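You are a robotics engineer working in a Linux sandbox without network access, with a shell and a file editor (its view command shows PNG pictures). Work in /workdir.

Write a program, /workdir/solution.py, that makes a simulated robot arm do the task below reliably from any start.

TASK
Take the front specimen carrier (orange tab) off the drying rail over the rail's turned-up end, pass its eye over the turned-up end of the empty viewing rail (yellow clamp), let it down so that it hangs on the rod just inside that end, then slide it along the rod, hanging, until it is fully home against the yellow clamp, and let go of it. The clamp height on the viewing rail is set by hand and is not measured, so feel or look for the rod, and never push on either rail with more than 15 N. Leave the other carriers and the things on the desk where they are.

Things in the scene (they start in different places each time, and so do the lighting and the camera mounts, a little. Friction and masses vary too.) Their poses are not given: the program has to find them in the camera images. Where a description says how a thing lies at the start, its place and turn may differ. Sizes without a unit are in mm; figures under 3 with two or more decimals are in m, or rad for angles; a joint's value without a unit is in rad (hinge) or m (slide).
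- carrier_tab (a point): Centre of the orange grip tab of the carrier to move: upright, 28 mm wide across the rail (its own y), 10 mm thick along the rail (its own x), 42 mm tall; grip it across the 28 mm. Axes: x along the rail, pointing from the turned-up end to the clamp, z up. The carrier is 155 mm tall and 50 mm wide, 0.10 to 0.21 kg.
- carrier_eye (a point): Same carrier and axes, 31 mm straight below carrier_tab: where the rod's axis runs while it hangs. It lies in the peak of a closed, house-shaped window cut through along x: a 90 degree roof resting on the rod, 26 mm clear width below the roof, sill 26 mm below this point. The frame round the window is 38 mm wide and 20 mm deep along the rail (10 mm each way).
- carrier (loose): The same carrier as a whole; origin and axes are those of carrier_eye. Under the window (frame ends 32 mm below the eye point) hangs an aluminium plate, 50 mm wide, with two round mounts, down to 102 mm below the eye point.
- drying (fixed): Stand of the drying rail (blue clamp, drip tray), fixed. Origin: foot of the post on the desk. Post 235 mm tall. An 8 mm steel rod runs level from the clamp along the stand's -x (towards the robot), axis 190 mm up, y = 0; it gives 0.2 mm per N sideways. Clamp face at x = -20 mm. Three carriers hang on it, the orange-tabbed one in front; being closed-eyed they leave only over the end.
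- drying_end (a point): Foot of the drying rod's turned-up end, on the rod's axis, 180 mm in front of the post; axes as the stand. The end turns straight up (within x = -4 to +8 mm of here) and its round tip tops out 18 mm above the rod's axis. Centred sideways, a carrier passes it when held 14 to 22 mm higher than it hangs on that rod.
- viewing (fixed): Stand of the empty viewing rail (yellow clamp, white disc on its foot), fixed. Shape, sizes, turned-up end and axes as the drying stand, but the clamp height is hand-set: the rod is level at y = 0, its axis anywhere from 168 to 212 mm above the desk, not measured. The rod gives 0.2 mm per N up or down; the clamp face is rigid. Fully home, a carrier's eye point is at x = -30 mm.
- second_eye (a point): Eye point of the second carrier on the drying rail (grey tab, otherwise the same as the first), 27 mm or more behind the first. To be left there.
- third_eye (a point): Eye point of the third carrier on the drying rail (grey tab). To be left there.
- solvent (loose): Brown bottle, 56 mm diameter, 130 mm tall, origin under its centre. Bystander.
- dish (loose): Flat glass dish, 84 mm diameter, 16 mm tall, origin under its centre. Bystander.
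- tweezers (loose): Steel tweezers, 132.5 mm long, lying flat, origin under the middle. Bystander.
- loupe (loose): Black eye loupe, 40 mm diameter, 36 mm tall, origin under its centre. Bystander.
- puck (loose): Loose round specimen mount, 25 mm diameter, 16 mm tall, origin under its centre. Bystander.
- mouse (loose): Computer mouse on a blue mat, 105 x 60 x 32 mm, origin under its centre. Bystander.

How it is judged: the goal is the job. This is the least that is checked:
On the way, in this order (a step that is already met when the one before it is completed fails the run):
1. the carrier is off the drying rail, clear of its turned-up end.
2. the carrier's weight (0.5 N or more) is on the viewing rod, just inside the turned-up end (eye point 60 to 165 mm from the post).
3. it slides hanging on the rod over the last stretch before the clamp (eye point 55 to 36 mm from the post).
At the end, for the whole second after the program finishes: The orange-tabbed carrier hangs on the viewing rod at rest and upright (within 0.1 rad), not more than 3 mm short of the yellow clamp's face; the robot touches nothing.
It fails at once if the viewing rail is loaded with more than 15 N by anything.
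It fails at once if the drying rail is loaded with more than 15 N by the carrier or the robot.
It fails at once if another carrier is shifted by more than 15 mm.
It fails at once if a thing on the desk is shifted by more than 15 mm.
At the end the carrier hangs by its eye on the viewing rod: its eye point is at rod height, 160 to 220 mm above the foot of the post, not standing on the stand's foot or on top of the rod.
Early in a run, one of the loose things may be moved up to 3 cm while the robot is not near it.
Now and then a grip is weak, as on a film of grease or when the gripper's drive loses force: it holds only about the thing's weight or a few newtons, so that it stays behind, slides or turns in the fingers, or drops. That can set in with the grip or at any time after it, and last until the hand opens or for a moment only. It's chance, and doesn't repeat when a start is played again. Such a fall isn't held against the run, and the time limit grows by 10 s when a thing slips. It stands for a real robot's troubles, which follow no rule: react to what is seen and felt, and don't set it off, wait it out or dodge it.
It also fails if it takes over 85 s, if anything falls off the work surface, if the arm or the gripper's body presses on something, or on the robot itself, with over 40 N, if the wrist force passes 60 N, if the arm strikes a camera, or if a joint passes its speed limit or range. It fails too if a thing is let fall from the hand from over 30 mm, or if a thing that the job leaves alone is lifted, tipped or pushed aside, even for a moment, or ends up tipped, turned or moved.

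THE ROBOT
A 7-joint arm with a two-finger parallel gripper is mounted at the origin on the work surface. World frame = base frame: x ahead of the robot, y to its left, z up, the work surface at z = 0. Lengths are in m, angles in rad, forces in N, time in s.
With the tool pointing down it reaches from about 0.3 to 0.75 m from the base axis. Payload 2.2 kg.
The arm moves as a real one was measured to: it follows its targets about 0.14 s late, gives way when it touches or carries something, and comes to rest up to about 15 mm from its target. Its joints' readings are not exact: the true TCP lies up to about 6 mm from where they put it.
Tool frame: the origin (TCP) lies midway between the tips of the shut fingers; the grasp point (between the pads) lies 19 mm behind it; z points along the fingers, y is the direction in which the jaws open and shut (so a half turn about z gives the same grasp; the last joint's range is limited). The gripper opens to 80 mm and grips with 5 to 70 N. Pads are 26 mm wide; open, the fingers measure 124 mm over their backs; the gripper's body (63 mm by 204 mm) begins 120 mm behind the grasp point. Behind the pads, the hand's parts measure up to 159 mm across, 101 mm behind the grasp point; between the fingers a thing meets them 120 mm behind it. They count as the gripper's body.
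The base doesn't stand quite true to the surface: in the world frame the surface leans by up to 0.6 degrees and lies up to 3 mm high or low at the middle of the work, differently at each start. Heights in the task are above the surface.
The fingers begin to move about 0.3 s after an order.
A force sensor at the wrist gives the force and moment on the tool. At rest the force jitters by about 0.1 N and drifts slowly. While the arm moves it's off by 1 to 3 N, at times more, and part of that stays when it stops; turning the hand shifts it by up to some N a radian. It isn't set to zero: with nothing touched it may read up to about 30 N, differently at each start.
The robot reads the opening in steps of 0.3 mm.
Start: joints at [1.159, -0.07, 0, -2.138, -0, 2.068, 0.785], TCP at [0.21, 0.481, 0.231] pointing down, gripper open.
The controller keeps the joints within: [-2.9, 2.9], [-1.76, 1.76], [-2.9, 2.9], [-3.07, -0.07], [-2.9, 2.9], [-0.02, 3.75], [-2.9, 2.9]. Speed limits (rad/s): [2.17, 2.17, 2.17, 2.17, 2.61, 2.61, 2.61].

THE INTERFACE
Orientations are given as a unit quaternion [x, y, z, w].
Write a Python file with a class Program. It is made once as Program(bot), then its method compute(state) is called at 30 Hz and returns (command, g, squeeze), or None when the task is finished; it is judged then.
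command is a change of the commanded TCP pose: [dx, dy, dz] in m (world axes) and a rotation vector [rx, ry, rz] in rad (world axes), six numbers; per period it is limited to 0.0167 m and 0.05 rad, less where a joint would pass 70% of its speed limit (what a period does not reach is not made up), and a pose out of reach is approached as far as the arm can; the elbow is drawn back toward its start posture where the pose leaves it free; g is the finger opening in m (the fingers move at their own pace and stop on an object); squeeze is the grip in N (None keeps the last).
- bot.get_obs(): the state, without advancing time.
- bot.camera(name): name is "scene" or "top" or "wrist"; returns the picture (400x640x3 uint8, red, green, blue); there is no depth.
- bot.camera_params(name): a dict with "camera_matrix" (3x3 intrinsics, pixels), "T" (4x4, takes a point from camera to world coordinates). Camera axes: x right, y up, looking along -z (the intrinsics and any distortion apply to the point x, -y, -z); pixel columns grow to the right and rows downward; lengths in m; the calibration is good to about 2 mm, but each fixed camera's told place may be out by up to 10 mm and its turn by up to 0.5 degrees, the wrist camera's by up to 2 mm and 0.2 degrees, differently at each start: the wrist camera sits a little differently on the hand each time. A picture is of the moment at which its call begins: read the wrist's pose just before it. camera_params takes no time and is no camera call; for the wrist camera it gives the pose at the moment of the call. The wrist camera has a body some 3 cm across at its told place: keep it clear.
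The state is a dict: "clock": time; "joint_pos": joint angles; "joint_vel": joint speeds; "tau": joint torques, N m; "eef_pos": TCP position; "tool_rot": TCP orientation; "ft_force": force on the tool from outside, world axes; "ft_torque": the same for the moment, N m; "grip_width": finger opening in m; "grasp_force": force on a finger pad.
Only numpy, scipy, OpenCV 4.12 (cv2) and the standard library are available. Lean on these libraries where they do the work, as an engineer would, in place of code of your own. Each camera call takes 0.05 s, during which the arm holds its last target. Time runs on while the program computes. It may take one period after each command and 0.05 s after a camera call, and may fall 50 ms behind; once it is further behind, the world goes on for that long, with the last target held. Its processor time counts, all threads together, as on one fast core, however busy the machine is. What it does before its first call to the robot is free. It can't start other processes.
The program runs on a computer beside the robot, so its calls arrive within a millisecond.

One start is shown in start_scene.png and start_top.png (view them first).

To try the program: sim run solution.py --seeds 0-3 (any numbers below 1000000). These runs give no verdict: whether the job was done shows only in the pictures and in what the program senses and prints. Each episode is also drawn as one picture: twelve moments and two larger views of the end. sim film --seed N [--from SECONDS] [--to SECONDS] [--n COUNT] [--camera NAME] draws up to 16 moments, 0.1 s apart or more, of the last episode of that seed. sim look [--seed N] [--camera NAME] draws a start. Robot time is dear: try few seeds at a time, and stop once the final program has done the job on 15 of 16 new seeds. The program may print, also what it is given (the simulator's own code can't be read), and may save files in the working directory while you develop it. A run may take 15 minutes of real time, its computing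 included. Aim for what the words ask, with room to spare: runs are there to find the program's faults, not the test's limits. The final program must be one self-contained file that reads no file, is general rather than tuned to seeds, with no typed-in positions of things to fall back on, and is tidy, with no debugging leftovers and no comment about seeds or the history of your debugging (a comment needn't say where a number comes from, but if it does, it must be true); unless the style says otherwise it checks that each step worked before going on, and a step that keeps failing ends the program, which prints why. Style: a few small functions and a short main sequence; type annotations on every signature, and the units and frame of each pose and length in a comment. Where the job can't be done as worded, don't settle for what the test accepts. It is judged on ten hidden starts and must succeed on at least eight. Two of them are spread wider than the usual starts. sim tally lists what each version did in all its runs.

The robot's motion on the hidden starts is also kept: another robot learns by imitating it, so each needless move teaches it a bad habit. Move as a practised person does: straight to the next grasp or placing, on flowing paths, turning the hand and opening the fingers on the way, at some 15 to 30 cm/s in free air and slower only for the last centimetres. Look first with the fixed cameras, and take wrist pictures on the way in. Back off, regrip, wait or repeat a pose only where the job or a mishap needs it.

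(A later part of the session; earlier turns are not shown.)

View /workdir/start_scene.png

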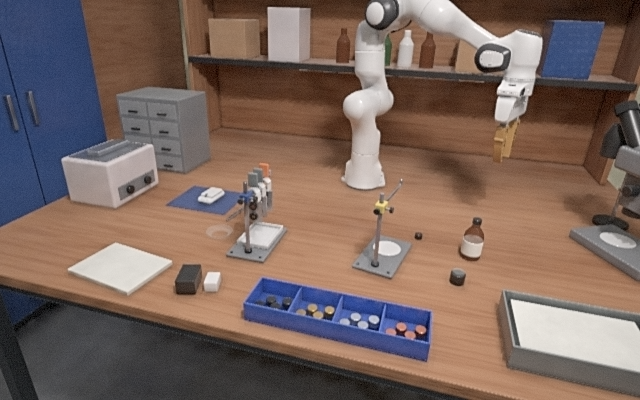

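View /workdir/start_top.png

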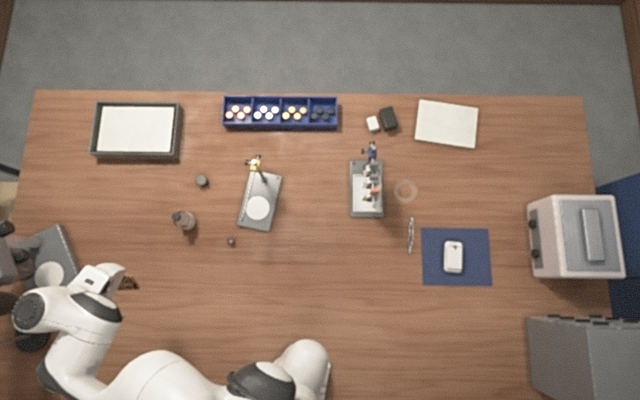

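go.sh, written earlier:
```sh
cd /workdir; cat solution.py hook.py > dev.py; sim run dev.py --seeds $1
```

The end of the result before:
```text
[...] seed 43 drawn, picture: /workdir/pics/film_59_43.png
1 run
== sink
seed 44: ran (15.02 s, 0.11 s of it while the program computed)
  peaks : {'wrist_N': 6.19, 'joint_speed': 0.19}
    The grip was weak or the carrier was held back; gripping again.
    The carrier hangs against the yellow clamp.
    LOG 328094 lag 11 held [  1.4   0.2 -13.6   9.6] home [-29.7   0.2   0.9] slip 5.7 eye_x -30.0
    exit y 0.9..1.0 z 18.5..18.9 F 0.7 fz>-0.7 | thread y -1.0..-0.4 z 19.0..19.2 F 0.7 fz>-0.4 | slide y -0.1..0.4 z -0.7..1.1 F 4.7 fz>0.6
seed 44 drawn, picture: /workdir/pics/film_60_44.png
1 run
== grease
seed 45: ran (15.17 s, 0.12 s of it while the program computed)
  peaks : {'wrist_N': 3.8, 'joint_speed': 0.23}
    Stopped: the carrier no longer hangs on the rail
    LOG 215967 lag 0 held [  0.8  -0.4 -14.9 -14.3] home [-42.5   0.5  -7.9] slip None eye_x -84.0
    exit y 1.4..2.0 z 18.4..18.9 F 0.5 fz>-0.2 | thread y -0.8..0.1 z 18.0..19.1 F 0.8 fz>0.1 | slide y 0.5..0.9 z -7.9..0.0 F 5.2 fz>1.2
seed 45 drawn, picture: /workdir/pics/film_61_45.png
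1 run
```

```bash
cd /workdir; cat solution.py; cat hook.py; cat inj.py; cat go.sh; cat show.py
```

```text
"""Move the orange-tabbed carrier from the drying rail to the viewing rail.

The top camera finds both stands roughly. Wrist pictures taken on the way are matched to the
stands' edges, which gives the rods to about a millimetre, and to the held carrier's edges, which
shows a slip. The wrist force guards both rails, keeps the carrier on the rod and finds the clamp.

Units are m, rad, N and s. Frames:
  world    the robot's base frame, as the joint readings give it
  stand    origin at the foot of the post, x from the turned-up end to the clamp, z up
  carrier  origin at the eye point, axes as the stand it hangs on
  hand     origin at the TCP, axes as those of a carrier that is held square
"""
from __future__ import annotations

from collections import deque
from dataclasses import dataclass
from typing import Any, Callable, Generator

import cv2
import numpy as np
from scipy.interpolate import BPoly
from scipy.optimize import linear_sum_assignment
from scipy.spatial.transform import Rotation

Array = np.ndarray
Pose = tuple[Array, Rotation]                # world frame, m
Order = tuple[Array, float, float]           # pose change (m, rad), opening (m), squeeze (N)
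Steps = Generator[Order, None, Any]

# A stand; stand frame, m.
FOOT_X, FOOT_Y, FOOT_Z = (-0.180, 0.030), 0.060, 0.0075   # the foot plate's rounded outline
DISC_X, DISC_Z, DISC_R = -0.105, 0.013, 0.042
END_X, TIP_RISE, ROD_R = -0.180, 0.014, 0.0039            # TIP_RISE: the tip's centre over the rod's axis
ROD_Z = 0.190                                             # drying rod; middle of the viewing rod's range
HOME_X = -0.030                                           # eye point against the clamp
CLEAR_X, INSIDE_X = -0.205, -0.158                        # eye point well outside and inside the end
EYE_XS = np.arange(-0.166, -0.026, 0.0005)                # where the eye point of a hanging carrier can be
PASS_RISE = 0.0185                                        # eye point over the rod's axis to pass the end

# The carrier; carrier frame, m.
TAB_X, TAB_Y, TAB_FOOT, TAB_TOP = 0.005, 0.014, 0.010, 0.052
GRIP = np.array([-0.001, 0.0, 0.014])                     # where the TCP goes

HAND_DOWN = Rotation.from_euler("x", np.pi)               # tool axes in the hand frame
OPEN, SQUEEZE = 0.056, 40.0                               # m, N
WEIGHT, RESTING = 1.5, 3.3                                # a usual carrier; load kept on the rod in sliding; N
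TRIES = 5

FOOT, DISC, STEEL, TAB, CREASE = range(5)                 # kinds of edge
X, Y, Z, ROLL, PITCH, YAW, HEIGHT = range(7)              # a stand's state: origin and axes (world), rod height
DRYING, VIEWING = range(2)


class Failure(Exception):
    """A step that could not be done; the text says why."""


# ---------------------------------------------------------------------------------------- seeing

@dataclass
class View:
    """A picture (RGB, NaN where the fingers hide the scene) and its camera."""
    image: Array
    matrix: Array   # intrinsics, px
    pose: Array     # 4x4, camera to world, m

    def project(self, points: Array) -> Array:
        """World points (..., 3) in m to pixels (..., 2)."""
        rays = (points - self.pose[:3, 3]) @ self.pose[:3, :3] * [1, -1, -1] @ self.matrix.T
        return rays[..., :2] / np.maximum(rays[..., 2:], 1e-3)

    def colours(self, pixels: Array) -> Array:
        """RGB at pixels (n, ..., 2); NaN outside the picture."""
        grid = pixels.reshape(len(pixels), -1, 2).astype(np.float32)
        rgb = cv2.remap(self.image, grid, None, cv2.INTER_LINEAR, borderValue=(np.nan,) * 3)
        return rgb.reshape(*pixels.shape[:-1], 3)


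def take_view(bot: Any, name: str) -> View:
    """A picture from the named camera."""
    params = bot.camera_params(name)
    return View(bot.camera(name).astype(np.float32), params["camera_matrix"], params["T"])


def hide_fingers(view: View, hand: Pose, opening: float) -> None:
    """Blank the fingers out of a wrist picture; opening in m."""
    profile = ((-0.001, 0.001), (0.003, 0.001), (-0.001, 0.12), (0.04, 0.07), (0.04, 0.12))   # hand frame, m
    finger = np.array([(x, opening / 2 + y, z) for x in (-0.0135, 0.0135) for y, z in profile])
    for side in (-1, 1):
        corners = view.project(hand[1].apply(finger * [1, side, 1]) + hand[0])
        cv2.fillConvexPoly(view.image, cv2.convexHull(corners.astype(np.int32)), (np.nan,) * 3)


def tint(rgb: Array, weights: tuple[float, float, float]) -> Array:
    """A colour contrast that does not depend on brightness."""
    return rgb @ np.array(weights, np.float32) / (rgb.sum(-1) + 24)


def stand_axes(stand: Array) -> Rotation:
    """A stand's axes in the world."""
    return Rotation.from_euler("xyz", stand[ROLL:YAW + 1])


def to_world(stand: Array, points: Any) -> Array:
    """Points (..., 3) of the stand frame in the world frame, m."""
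    return np.asarray(points) @ stand_axes(stand).as_matrix().T + stand[:3]


def to_stand(stand: Array, points: Array) -> Array:
    """World points (..., 3) in the stand frame, m."""
    return (points - stand[:3]) @ stand_axes(stand).as_matrix()


def find_foot_plates(top: View) -> list[tuple[Array, float]]:
    """Rough stand states wherever a grey plate of the right size lies on the wood, each with a score of 0 to 1."""
    cell = 0.004                                          # m per pixel of a map of the desk
    xs, ys = np.arange(0.2, 0.9, cell), np.arange(-0.62, 0.62, cell)
    desk = np.stack(np.meshgrid(xs, ys, FOOT_Z, indexing="ij"), -1)[:, :, 0]
    warmth = np.nan_to_num(tint(top.colours(top.project(desk)), (1, 0, -1)))
    warmth /= np.median(warmth)                           # wood is about 1, grey about 0
    grey, wood = np.clip(1.3 - 1.6 * np.abs(warmth), 0, 1), np.clip(1.6 * warmth - 0.3, 0, 1)
    u, v = np.meshgrid(*[np.arange(-36, 37) * cell] * 2, indexing="ij")
    yaws, scores = np.arange(-0.7, 0.71, 0.05), []
    for yaw in yaws:
        outside = np.maximum(np.abs(u * np.cos(yaw) + v * np.sin(yaw)) - np.ptp(FOOT_X) / 2,
                             np.abs(v * np.cos(yaw) - u * np.sin(yaw)) - FOOT_Y)
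        plate, rim = outside < 0, (outside >= 0) & (outside < 0.02)
        scores.append(cv2.filter2D(grey, -1, plate / plate.sum()) * cv2.filter2D(wood, -1, rim / rim.sum()))
    x, y = desk[..., 0], desk[..., 1]
    workable = (np.abs(np.hypot(x, y) - 0.55) < 0.22) & (np.abs(y) < x)       # within reach and ahead of the robot
    score, best_yaw, found = np.max(scores, 0) * workable, yaws[np.argmax(scores, 0)], []
    for i, j in np.argwhere((score == cv2.dilate(score, np.ones((35, 35)))) & (score > 0.4)):
        stand = np.array([xs[i], ys[j], 0, 0, 0, best_yaw[i, j], ROD_Z])
        stand[:3] = to_world(stand, [-np.mean(FOOT_X), 0, 0])
        found.append((stand, score[i, j]))
    return found


def find_stands(top: View) -> Array:
    """Rough states (2, 7) of the drying and the viewing stand: plates under a blue and a yellow clamp."""
    plates = find_foot_plates(top)
    if len(plates) < 2:
        raise Failure("the top camera does not show both stands")
    clamp, merit = np.stack(np.meshgrid(*[np.linspace(-0.025, 0.025, 13)] * 2, ROD_Z), -1), []
    for stand, score in plates:
        rgb = np.nan_to_num(top.colours(top.project(to_world(stand, clamp))))
        blue, yellow = tint(rgb, (-1, 0, 1)), np.minimum(tint(rgb, (-1, 2, -1)), tint(rgb, (0, 1, -1)))
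        merit.append([score + np.clip(4 * np.percentile(colour, 94), -0.2, 0.2) for colour in (blue, yellow)])
    _, chosen = linear_sum_assignment(np.transpose(merit), maximize=True)
    return np.array([plates[i][0] for i in chosen])


def pieces(points: Array) -> Array:
    """A polyline (n, 3) as its straight pieces (n - 1, 2, 3)."""
    return np.stack([points[:-1], points[1:]], 1)


def line(start: Any, end: Any, count: int) -> Array:
    """A straight edge cut into pieces (count, 2, 3)."""
    return pieces(np.linspace(start, end, count + 1))


def joined(parts: list[tuple[Array, int]]) -> tuple[Array, Array]:
    """The pieces of several edges in one array, and each piece's kind."""
    return np.vstack([part for part, _ in parts]), np.concatenate([[kind] * len(part) for part, kind in parts])


def stand_outline(stand: Array, camera: Array, has_disc: bool, bare_to: float) -> tuple[Array, Array]:
    """A stand's edge pieces (n, 2, 3), anticlockwise as seen from camera, and their kinds; stand frame, m.

    The rod is taken up to x = bare_to.
    """
    parts, height = [], stand[HEIGHT]
    corners = np.array([[FOOT_X[0], -FOOT_Y], [FOOT_X[1], -FOOT_Y], [FOOT_X[1], FOOT_Y], [FOOT_X[0], FOOT_Y]])
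    for a, b, count in zip(corners, np.roll(corners, -1, 0), (10, 6, 10, 6)):
        flank_seen = (camera[:2] - a) @ [b[1] - a[1], a[0] - b[0]] > 0
        z, inset = 0.001 if flank_seen else FOOT_Z, 0.03 * (b - a)
        parts.append((line([*(a + inset), z], [*(b - inset), z], count), FOOT))
    side = np.cross([1, 0, 0], camera - [0, 0, height])
    side *= ROD_R / np.linalg.norm(side)
    axis = line([END_X + 0.008, 0, height], [bare_to, 0, height], int((bare_to - END_X) / 0.012) + 1)
    parts += [(axis + side, STEEL), (axis[:, ::-1] - side, STEEL)]
    tip = np.array([END_X, 0, height + TIP_RISE])
    across = np.cross([0, 0, 1], camera - tip)
    radii = np.array([across, np.cross(camera - tip, across)])
    radii *= ROD_R / np.linalg.norm(radii, axis=1, keepdims=True)
    arc, circle = np.linspace(0, np.pi, 6), np.linspace(0, 2 * np.pi, 21)
    parts.append((pieces(tip + np.c_[np.cos(arc), np.sin(arc)] @ radii), STEEL))
    if has_disc:
        rim = DISC_R * np.c_[np.cos(circle), np.sin(circle), 0 * circle]
        parts.append((pieces(rim + [DISC_X, 0, DISC_Z]), DISC))
    return joined(parts)


def carrier_outline() -> tuple[Array, Array]:
    """The carrier's edge pieces as seen from above its +x side, and their kinds; carrier frame, m."""
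    x, top = TAB_X - 0.0003, TAB_TOP - 0.0007
    parts = [(line((-x, 0.010, top), (-x, -0.010, top), 4), TAB),
             (line((x, -0.010, top), (x, 0.010, top), 4), CREASE),
             (line((x, -0.010, TAB_FOOT), (x, 0.010, TAB_FOOT), 4), TAB),
             (line((0.01, -0.012, -0.026), (0.01, 0.012, -0.026), 4), CREASE)]                    # sill
    for side in (-1, 1):
        parts += [(line((0.01, side * 0.013, -0.024), (0.01, side * 0.013, -0.009), 2), CREASE),  # window
                  (line((0.01, side * 0.019, -0.030), (0.01, side * 0.019, -0.007), 2), CREASE),  # frame
                  (line((0.01, side * 0.001, 0.0047), (0.01, side * 0.012, -0.0063), 2), CREASE),  # roof
                  (line((0.002, side * 0.025, -0.100), (0.002, side * 0.025, -0.040), 3), CREASE)]  # plate
    return joined(parts)


def edge_strength(view: View, ends: Array, kinds: Array, blur: Array, offsets: Array) -> Array:
    """How like its kind of edge each piece (n, 2, 2) looks when moved outward by offsets; all in px."""
    along, normals = ends[:, 1] - ends[:, 0], outward(ends)
    spots = ends[:, None, 0] + np.linspace(0.1, 0.9, 5)[:, None] * along[:, None]
    spots = spots[:, None] + offsets[:, None, None] * normals[:, None, None]
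    span = (np.clip(0.4 * blur, 1, 5)[:, None] * normals)[:, None, None]
    outer, inner = view.colours(spots + span).mean(2), view.colours(spots - span).mean(2)
    lighter = np.log((outer.sum(-1) + 24) / (inner.sum(-1) + 24))
    warmer = 4 * (tint(outer, (1, 0, -1)) - tint(inner, (1, 0, -1)))
    by_kind = [warmer, -lighter, warmer + 0.7 * np.maximum(lighter, 0), -warmer, np.hypot(lighter, warmer)]
    return np.choose(kinds[:, None], by_kind)


def outward(ends: Array) -> Array:
    """Outward unit normals (n, 2) of anticlockwise edge pieces (n, 2, 2) in a picture."""
    along = ends[:, 1] - ends[:, 0]
    return along[:, ::-1] * [-1, 1] / np.linalg.norm(along, axis=1, keepdims=True)


def fit_edges(view: View, model: Callable[[Array], Array], kinds: Array, flow: Array, prior: Array, cov: Array,
              sweep: tuple[int, ...]) -> tuple[Array, Array, float]:
    """Kalman update of a state from the edge pieces (n, 2, 2 px) that model(state) predicts.

    flow (n, 2 px) is their motion blur. The entries in sweep are first searched one by one over their
    whole uncertainty. Returns the state, its covariance and the share of the pieces that agree with it.
    """
    state, ends, rows = prior.copy(), model(prior), np.arange(len(kinds))
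    normals = outward(ends)
    blur = np.abs((flow * normals).sum(1))
    slopes = np.stack([((model(prior + step) - ends).mean(1) * normals).sum(1)
                       for step in 1e-4 * np.eye(len(prior))], 1) / 1e-4
    for entry in sweep:
        shifts = np.linspace(-3, 3, 121) * (np.sqrt(cov[entry, entry]) + 0.0005)
        moved = np.outer(shifts, slopes[:, entry])
        reach = min(int(np.abs(moved).max()) + 3, 60)
        strength = edge_strength(view, model(state), kinds, blur + 3, np.arange(-reach, reach + 1.0))
        strength = cv2.GaussianBlur(np.nan_to_num(strength).clip(0, 0.5), (5, 1), 0)
        total = strength[rows, np.rint(moved + reach).astype(int).clip(0, 2 * reach)].sum(1)
        state[entry] += shifts[np.argmax(total - np.linspace(-0.7, 0.7, 121) ** 2)]
    shared = 0.3 ** 2 * (kinds[:, None] == kinds) + (0.15 + 0.03 * blur.max()) ** 2 * normals @ normals.T
    for reach in (5, 3):                                  # px
        offsets = np.arange(-reach, reach + 0.1, 0.5)
        strength = edge_strength(view, model(state), kinds, blur, offsets)
        strength[np.isnan(strength).any(1)] = 0
        peak, noise = strength.argmax(1), 0.5 + 0.12 * blur
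        found = (strength[rows, peak] > 0.12) & (peak > 0) & (peak < len(offsets) - 1)
        near = strength.clip(1e-3) ** 4 * (np.abs(offsets - offsets[peak, None]) <= 2 * noise[:, None])
        misses, change = near @ offsets / near.sum(1), np.zeros_like(state)
        for slack in (reach, 2, 1, 1):                    # reweighting sheds the pieces that found another edge
            left = (misses - slopes @ change) / noise
            weights = np.linalg.inv(shared + np.diag(np.where(found, noise ** 2 * (1 + (left / slack) ** 2), 1e6)))
            information = np.linalg.inv(cov) + slopes.T @ weights @ slopes
            change = np.linalg.solve(information, slopes.T @ weights @ misses + np.linalg.solve(cov, prior - state))
        state += change
    return state, np.linalg.inv(information), float(np.mean(found & (np.abs(left) < 2.5)))


def carrier_evidence(view: View, project: Callable[[Array], Array], stand: Array) -> Array:
    """How well the orange carrier hanging at each of EYE_XS explains a picture; project takes world m to px."""
    eyes = np.c_[EYE_XS, 0 * EYE_XS, 0 * EYE_XS + stand[HEIGHT]][:, None]
    ys = np.array([-0.032, -0.026, -0.01, -0.005, 0, 0.005, 0.01, 0.026, 0.032])    # on the tab's top and beside it
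    spots = np.array([(x, y, TAB_TOP) for x in np.linspace(-0.004, 0.004, 5) for y in ys])
    rgb = np.nan_to_num(view.colours(project(to_world(stand, eyes + spots))))
< truncated lines 273-509 >
...s")

    # -- what is seen and felt

    def look(self, state: dict) -> None:
        """Take a wrist picture; measure the held carrier and the watched stands in it."""
        self.next_look = state["clock"] + 0.24
        hand = state["eef_pos"], Rotation.from_quat(state["tool_rot"]) * HAND_DOWN.inv()
        view = take_view(self.bot, "wrist")
        if self.held is not None:
            self.watch_carrier(view, hand)
        hide_fingers(view, hand, state["grip_width"])
        self.rails.drift(float(np.linalg.norm(hand[0] - self.looked_from)))
        self.looked_from = hand[0]
        earlier = View(view.image, view.matrix, self.camera)
        for rail in self.watched:
            self.rails.observe(rail, view, earlier, max(state["clock"] - self.camera_time, 1 / 30))

    def watch_carrier(self, view: View, hand: Pose) -> None:
        """Measure how the carrier sits in a new grip; after that, notice if it sinks, as it does in a weak one."""
        if self.new_grip:
            self.held, _ = fit_held(view, hand, self.held, np.array([0.002, 0.0015, 0.0007, 0.01]))
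            self.new_grip = False
        elif self.eye()[X] < HOME_X - 0.015:              # nearer, the clamp hides it
            held, agreeing = fit_held(view, hand, self.held, np.array([1e-5, 1e-5, 0.005, 1e-4]))
            if abs(held[Z] - self.held[Z]) > (0.001 if self.slipped else 0.003) and agreeing > 0.4:
                self.held, self.slipped = held, True

    def axes(self) -> Rotation:
        """Axes of the stand that the hand works at."""
        return stand_axes(self.rails.eased[self.rail])

    def load(self) -> Array:
        """The rail's force on the carrier; stand axes, N."""
        return self.axes().inv().apply(self.arm.force)

    def eye(self) -> Array:
        """The held carrier's eye point along, beside and above the rod; m."""
        position, axes = self.arm.pose
        return self.rails.along(self.rail, position + axes.apply(self.held[:3]))

    def eye_at(self, x: float, rise: float, y: float = 0.0, rail: int | None = None) -> Array:
        """The TCP's place (world, m) for the held eye point at x along a rod, rise above and y beside it."""
        rail = self.rail if rail is None else rail
        return self.rails.at(rail, x - self.held[X], rise - self.held[Z], y - self.held[Y])

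    def tab(self, rise: float = 0.0) -> Array:
        """The TCP's place (world, m) rise above the grip on the hanging carrier."""
        return self.rails.at(self.rail, self.rails.eased_eye_x + GRIP[X], GRIP[Z] + rise)

    def empty(self) -> bool:
        """Whether the fingers have shut further than the tab allows."""
        return self.arm.state["grip_width"] < 2 * TAB_Y - 0.008

    def blocked(self) -> bool:
        """Whether a carrier that should pass freely is touching the rail."""
        return abs(self.load()[X]) > 4.0 or np.linalg.norm(self.load()) > 6.0

    # -- the steps

    def fly_in(self) -> Steps:
        """From the start, over everything on the desk, to just above the tab."""
        start = self.arm.aim[0]
        yield from self.arm.travel(lambda: [0.7 * start + 0.3 * self.tab(0.3), self.tab(0.17), self.tab(0.055)],
                                   self.axes, 0.28, 0.09)
        if not (yield from self.arm.hold(lambda: self.rails.sightings[DRYING] >= 2, 2.0)):
            raise Failure("the wrist camera does not find the drying rail")

    def grip(self) -> Steps:
        """Go astride the tab and close on it. Returns whether it is gripped."""
        arm, rails = self.arm, self.rails
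        arm.zero = np.mean(arm.forces, 0)
        if (yield from arm.travel(lambda: [self.tab()], self.axes, 0.09, stop=lambda: self.load()[Z] > 5.0)):
            arm.aim_here()
            yield from arm.travel(lambda: [self.tab(0.055)], self.axes, 0.09)
            return False
        yield from self.find_carrier()
        arm.opening = 0.0
        yield from arm.hold(lambda: arm.state["grip_width"] < 0.044, 1.5)
        self.watched, rails.loaded = [VIEWING] if self.rail == DRYING else [], None
        arm.zero = np.mean(arm.forces, 0) - [0, 0, WEIGHT]
        firm = yield from arm.hold(lambda: arm.state["grasp_force"] > 0.9 * SQUEEZE, 1.0)
        if not firm or self.empty() or arm.state["grip_width"] > 2 * TAB_Y + 0.004:
            return False
        eye = [rails.eye_x, 0, 0] - rails.along(self.rail, arm.pose[0])
        self.held, self.new_grip, self.slipped, self.next_look = np.r_[eye[X], 0, eye[Z], 0], True, False, 0.0
        return True

    def take_off(self) -> Steps:
        """Lift the carrier and draw it over the drying rod's end. Returns False if it was hung back instead."""
        def mishap() -> bool:
            return (self.slipped or self.blocked()) and self.eye()[X] > END_X - 0.01

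        arm, x = self.arm, self.eye()[X]
        lift = lambda: [self.eye_at(x, PASS_RISE)] * 2 + [self.eye_at(x - 0.012, PASS_RISE)]
        if not ((yield from arm.travel(lift, self.axes, 0.05, 0.05, mishap)) or
                (yield from arm.travel(lambda: [self.eye_at(CLEAR_X, PASS_RISE)], self.axes, 0.08, 0.08, mishap))):
            return True
        arm.aim_here()
        yield from self.let_down(max(self.eye()[X], INSIDE_X))
        return False

    def carry_over(self) -> Steps:
        """Swing across in front of both ends, coming from the side so that the rod's height shows."""
        side = 0.07 * np.sign(self.rails.along(DRYING, self.rails.at(VIEWING, END_X))[Y])
        self.rail = VIEWING
        points = lambda: [self.eye_at(x, PASS_RISE, y, rail) for rail, x, y in (
            (DRYING, -0.24, 0), (DRYING, -0.24, side), (VIEWING, -0.235, -1.5 * side), (VIEWING, -0.245, 0),
            (VIEWING, -0.235, 0), (VIEWING, CLEAR_X - 0.005, 0))]
        if (yield from self.arm.travel(points, self.axes, 0.2, 0.045, self.empty)):
            raise Failure("the carrier fell from the hand between the rails")
        if not (yield from self.arm.hold(lambda: self.rails.height_spread() < 0.003, 2.0)):
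            raise Failure("the wrist camera does not find the viewing rod")

    def thread(self) -> Steps:
        """Pass the eye over the viewing rod's end; if it touches, back off and try higher or lower."""
        arm = self.arm
        for rise in PASS_RISE + np.array([0, 0.004, -0.004, 0.008, -0.008]):
            yield from arm.travel(lambda: [self.eye_at(CLEAR_X + 0.003, rise)], self.axes, 0.05, 0.05)
            arm.zero = np.mean(arm.forces, 0)
            if not (yield from arm.travel(lambda: [self.eye_at(INSIDE_X, rise)], self.axes, 0.05, 0.05, self.blocked)):
                self.watched = []
                return
            print("The carrier touched the viewing rod's end; trying again.")
            arm.aim_here()
            arm.trim[:2] = 0
            yield from arm.travel(lambda: [self.eye_at(CLEAR_X - 0.005, self.eye()[Z])], self.axes, 0.05)
        raise Failure("the eye does not pass over the viewing rod's end")

    def let_down(self, x: float) -> Steps:
        """Lower the eye on to the rod at x (stand frame, m) until the rod is felt."""
        arm, rise = self.arm, self.eye()[Z]
        landed = lambda: self.load()[Z] > 2.2 or self.empty()
        near = lambda: [self.eye_at(x, rise), self.eye_at(x, 0.002)]
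        if not ((yield from arm.travel(near, self.axes, 0.05, 0.02, landed)) or
                (yield from arm.travel(lambda: [self.eye_at(x, -0.008)], self.axes, 0.02, 0.02, landed)) or
                (yield from arm.hold(landed, 0.4)) or self.slipped):
            raise Failure("the rod is not felt under the carrier's eye")

    def slide_home(self) -> Steps:
        """Slide the carrier, resting on the rod, until the clamp stops it. Returns whether it got there."""
        def mishap() -> bool:
            return self.slipped or np.abs(self.eye()[1:]).max() > 0.008 or np.linalg.norm(self.load()) > 9.0

        def near_home() -> bool:
            return self.eye()[X] > HOME_X - 0.003

        arm, (along, _, up) = self.arm, self.axes().as_matrix().T
        arm.soft, arm.wanted = np.eye(3) - np.outer(along, along), RESTING * up
        origin = arm.aim[0] - along * (self.rails.along(VIEWING, arm.aim[0])[X] + self.held[X])
        slow_from = max(HOME_X - 0.005, self.eye()[X])
        if not (yield from arm.travel(lambda: [origin + along * slow_from], self.axes, 0.10, 0.02, mishap)):
            drag = np.clip(self.load()[X], -2.5, -1.0)
            yield from arm.travel(lambda: [origin + along * (HOME_X + 0.012)], self.axes, 0.02, 0.02,
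                                  lambda: mishap() or (near_home() and self.load()[X] < drag - 2.5))
        return near_home()

    def let_go(self) -> Steps:
        """Stop pushing and open the fingers where they are."""
        arm = self.arm
        arm.aim_here()
        arm.trim[:2], arm.trim[3:], arm.opening, self.held = 0, 0, OPEN, None
        if not (yield from arm.hold(lambda: arm.state["grip_width"] > 0.042, 2.5)):
            raise Failure("the fingers do not open")
        self.rails.loaded, self.rails.evidence, self.watched = self.rail, 0 * EYE_XS, [self.rail]

    def find_carrier(self) -> Steps:
        """Look until the carrier is seen hanging on the rail."""
        if not (yield from self.arm.hold(self.rails.carrier_seen, 3.0)):
            raise Failure("the carrier no longer hangs on the rail")
        self.rails.eased_eye_x = self.rails.eye_x

    def withdraw(self) -> Steps:
        """Rise clear of the tab."""
        start, up = self.arm.aim[0], self.axes().apply([0, 0, 1])
        yield from self.arm.travel(lambda: [start + 0.07 * up], self.axes, 0.15)
        yield from self.arm.hold(lambda: np.abs(self.arm.state["joint_vel"]).max() < 0.03, 0.5)

import pickle as _pk, os as _os, time as _tm
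_P=Program
class Program(_P):
    def __init__(s,bot):
        s._log=[];s._pics=[];s._f0=bot.get_obs()['ft_force'][0]
        class B:
            get_obs=staticmethod(bot.get_obs);camera_params=staticmethod(bot.camera_params)
            def camera(_,n):
                st=bot.get_obs();p=bot.camera_params(n);im=bot.camera(n);s._pics.append(dict(name=n,st=st,p=p,im=im));return im
        _P.__init__(s,B())
    def compute(s,st):
        n=len(s._pics);t=_tm.process_time()
        try: o=_P.compute(s,st)
        except Exception:
            import traceback;print(traceback.format_exc());o=None
        a=s.arm;g=s.steps;ph=[];r=s.rails
        while g is not None and getattr(g,'gi_frame',None): ph.append(g.gi_code.co_name);g=g.gi_yieldfrom
        held=np.zeros(4) if s.held is None else s.held.copy()
        s._log.append(dict(st=st,now=a.state,aim=a.aim[0].copy(),sent=a.sent[0].copy(),err=a.error.copy(),trim=a.trim.copy(),f=a.force.copy(),ph=' '.join(ph[1:3]),q=r.stands.copy(),rail=s.rail,cpu=_tm.process_time()-t,held=held,slip=s.slipped,eye=None if s.held is None else s.eye()))
        if len(s._pics)>n: s._pics[-1].update(q=r.stands.copy(),sd=r.height_spread(),last=list(r.sightings),ph=s._log[-1]['ph'],held=held,ex=r.eye_x,ev=r.evidence.copy(),lag=r.state[14])
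        if o is not None and 'inject' in globals(): o=inject(s,o)
        if o is None:
            f='/workdir/r/%d.pkl'%(int(abs(s._f0)*1e5));_pk.dump((s._log,s._pics),open(f,'wb'))
            L=s._log;F=lambda x:np.round(np.array(x)*1000,1)
            def rng(ph,lo,hi):
                E=np.array([np.r_[l['eye'],np.linalg.norm(l['f'])/1000,l['f'][2]/1000] for l in L if l['ph'].startswith(ph) and l['eye'] is not None and lo<l['eye'][0]<hi])
                return '-' if not len(E) else 'y %.1f..%.1f z %.1f..%.1f F %.1f fz>%.1f'%(*F([E[:,1].min(),E[:,1].max(),E[:,2].min(),E[:,2].max(),E[:,3].max(),E[:,4].min()]),)
            H=[l for l in L if l['eye'] is not None]
            print('LOG',f[11:-4],'lag %.0f'%(r.state[14]*1000),'held',F(H[-1]['held']) if H else '','home',F(H[-1]['eye']) if H else '','slip',next((round(l['st']['clock'],1) for l in L if l['slip']),None),'eye_x %.1f'%(r.eye_x*1000))
            print('exit',rng('take',-.194,-.166),'| thread',rng('thread',-.194,-.166),'| slide',rng('slide',-.13,-.034))
        return o
_I={'on':False,'done':False,'n':0}
def inject(s,o):
    ph=s._log[-1]['ph'];e=s._log[-1]['eye'];c,g,q=o
    if MODE in('high','low') and ph.startswith('thread') and not _I['done']:
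        _I['done']=True;s.rails.stands[1,6]+=.0075*(1 if MODE=='high' else -1);s.watched=[]
    trig={'tip':lambda:ph.startswith('take') and e[0]<-.152,'slide':lambda:ph.startswith('slide') and e[0]>-.135,'sink':lambda:ph.startswith('carry') and e[0]<-.22,'grease':lambda:ph.startswith('slide') and e[0]>-.14}.get(MODE)
    if trig and not _I['done'] and e is not None and trig(): _I.update(on=True,done=True)
    if _I['on']:
        _I['n']+=1
        if g>.04 or (MODE=='sink' and _I['n']>2): _I['on']=False
        else: g=.0295
    return c,g,q
if MODE=='grease':
    _c=Program.compute
    def _cc(s,st):
        if _I['on']: st=dict(st,grasp_force=40.);_g=s.bot.get_obs;s.bot.get_obs=lambda:dict(_g(),grasp_force=40.) if _I['on'] else _g()
        return _c(s,st)
    Program.compute=_cc
cd /workdir; cat solution.py hook.py > dev.py; sim run dev.py --seeds $1
from u import *
import sys, solution as S
log,pics=pickle.load(open(f'r/{sys.argv[1]}.pkl','rb'));mode=sys.argv[2]
np.set_printoptions(precision=1,suppress=True,linewidth=220,formatter={'float':'{:6.1f}'.format})
t0=float(sys.argv[3]) if len(sys.argv)>3 else 0;t1=float(sys.argv[4]) if len(sys.argv)>4 else 99
k=int(sys.argv[5]) if len(sys.argv)>5 else 3
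if 'p' in mode:
  for p in pics:
    if 'q' in p and t0<=p['st']['clock']<=t1: print('%.2f'%p['st']['clock'],p['last'],*[f"tip{S.to_world(q,[-.18,0,q[6]])*1000} |" for q in p['q']],'sd %.1f lag %.0f ex %.1f ev %.1f'%(p['sd']*1e3,p['lag']*1e3,p['ex']*1e3,p['ev'].max()),p['held']*1000,p['ph'])
if 'l' in mode:
  for l in log[::k]:
    st=l['now']
    if not t0<=st['clock']<=t1: continue
    q=l['q'][l['rail']];A=S.stand_axes(q).inv()
    print('%5.2f'%st['clock'],(S.to_stand(q,st['eef_pos'])-[0,0,q[6]]+l['held'][:3])*1000,'e',A.apply(l['err'][:3])*1000,'push',A.apply(l['sent']-st['eef_pos'])*1000,'F',A.apply(l['f']),'%.1f %.0f'%(st['grip_width']*1000,st['grasp_force']),l['ph'],'SLIP'*int(l['slip']))
  print('cpu max',sorted(round(l['cpu'],3) for l in log)[-5:])
if 'i' in mode:
  P=[p for p in pics if p['name']=='wrist' and t0<=p['st']['clock']<=t1];P=[P[i] for i in np.linspace(0,len(P)-1,12).round().astype(int)];r=[]
  for p in P:
    v=S.View(None,p['p']['camera_matrix'],p['p']['T']);o=p['im'].copy()
    for q,ld in zip(p['q'],(False,True)):
      seg,_=S.stand_outline(q,S.to_stand(q,v.pose[:3,3]),ld,-.03 if ld else -.15)
      cv2.polylines(o,list((v.project(S.to_world(q,seg))*16).astype(np.int32)),False,(0,255,0),1,cv2.LINE_AA,4)
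    cv2.putText(o,'%.2f'%p['st']['clock'],(5,20),0,.7,(255,255,255),2);r.append(o)
  cv2.imwrite('a.png',np.vstack([np.hstack(r[i:i+3]) for i in range(0,12,3)])[...,::-1])
```

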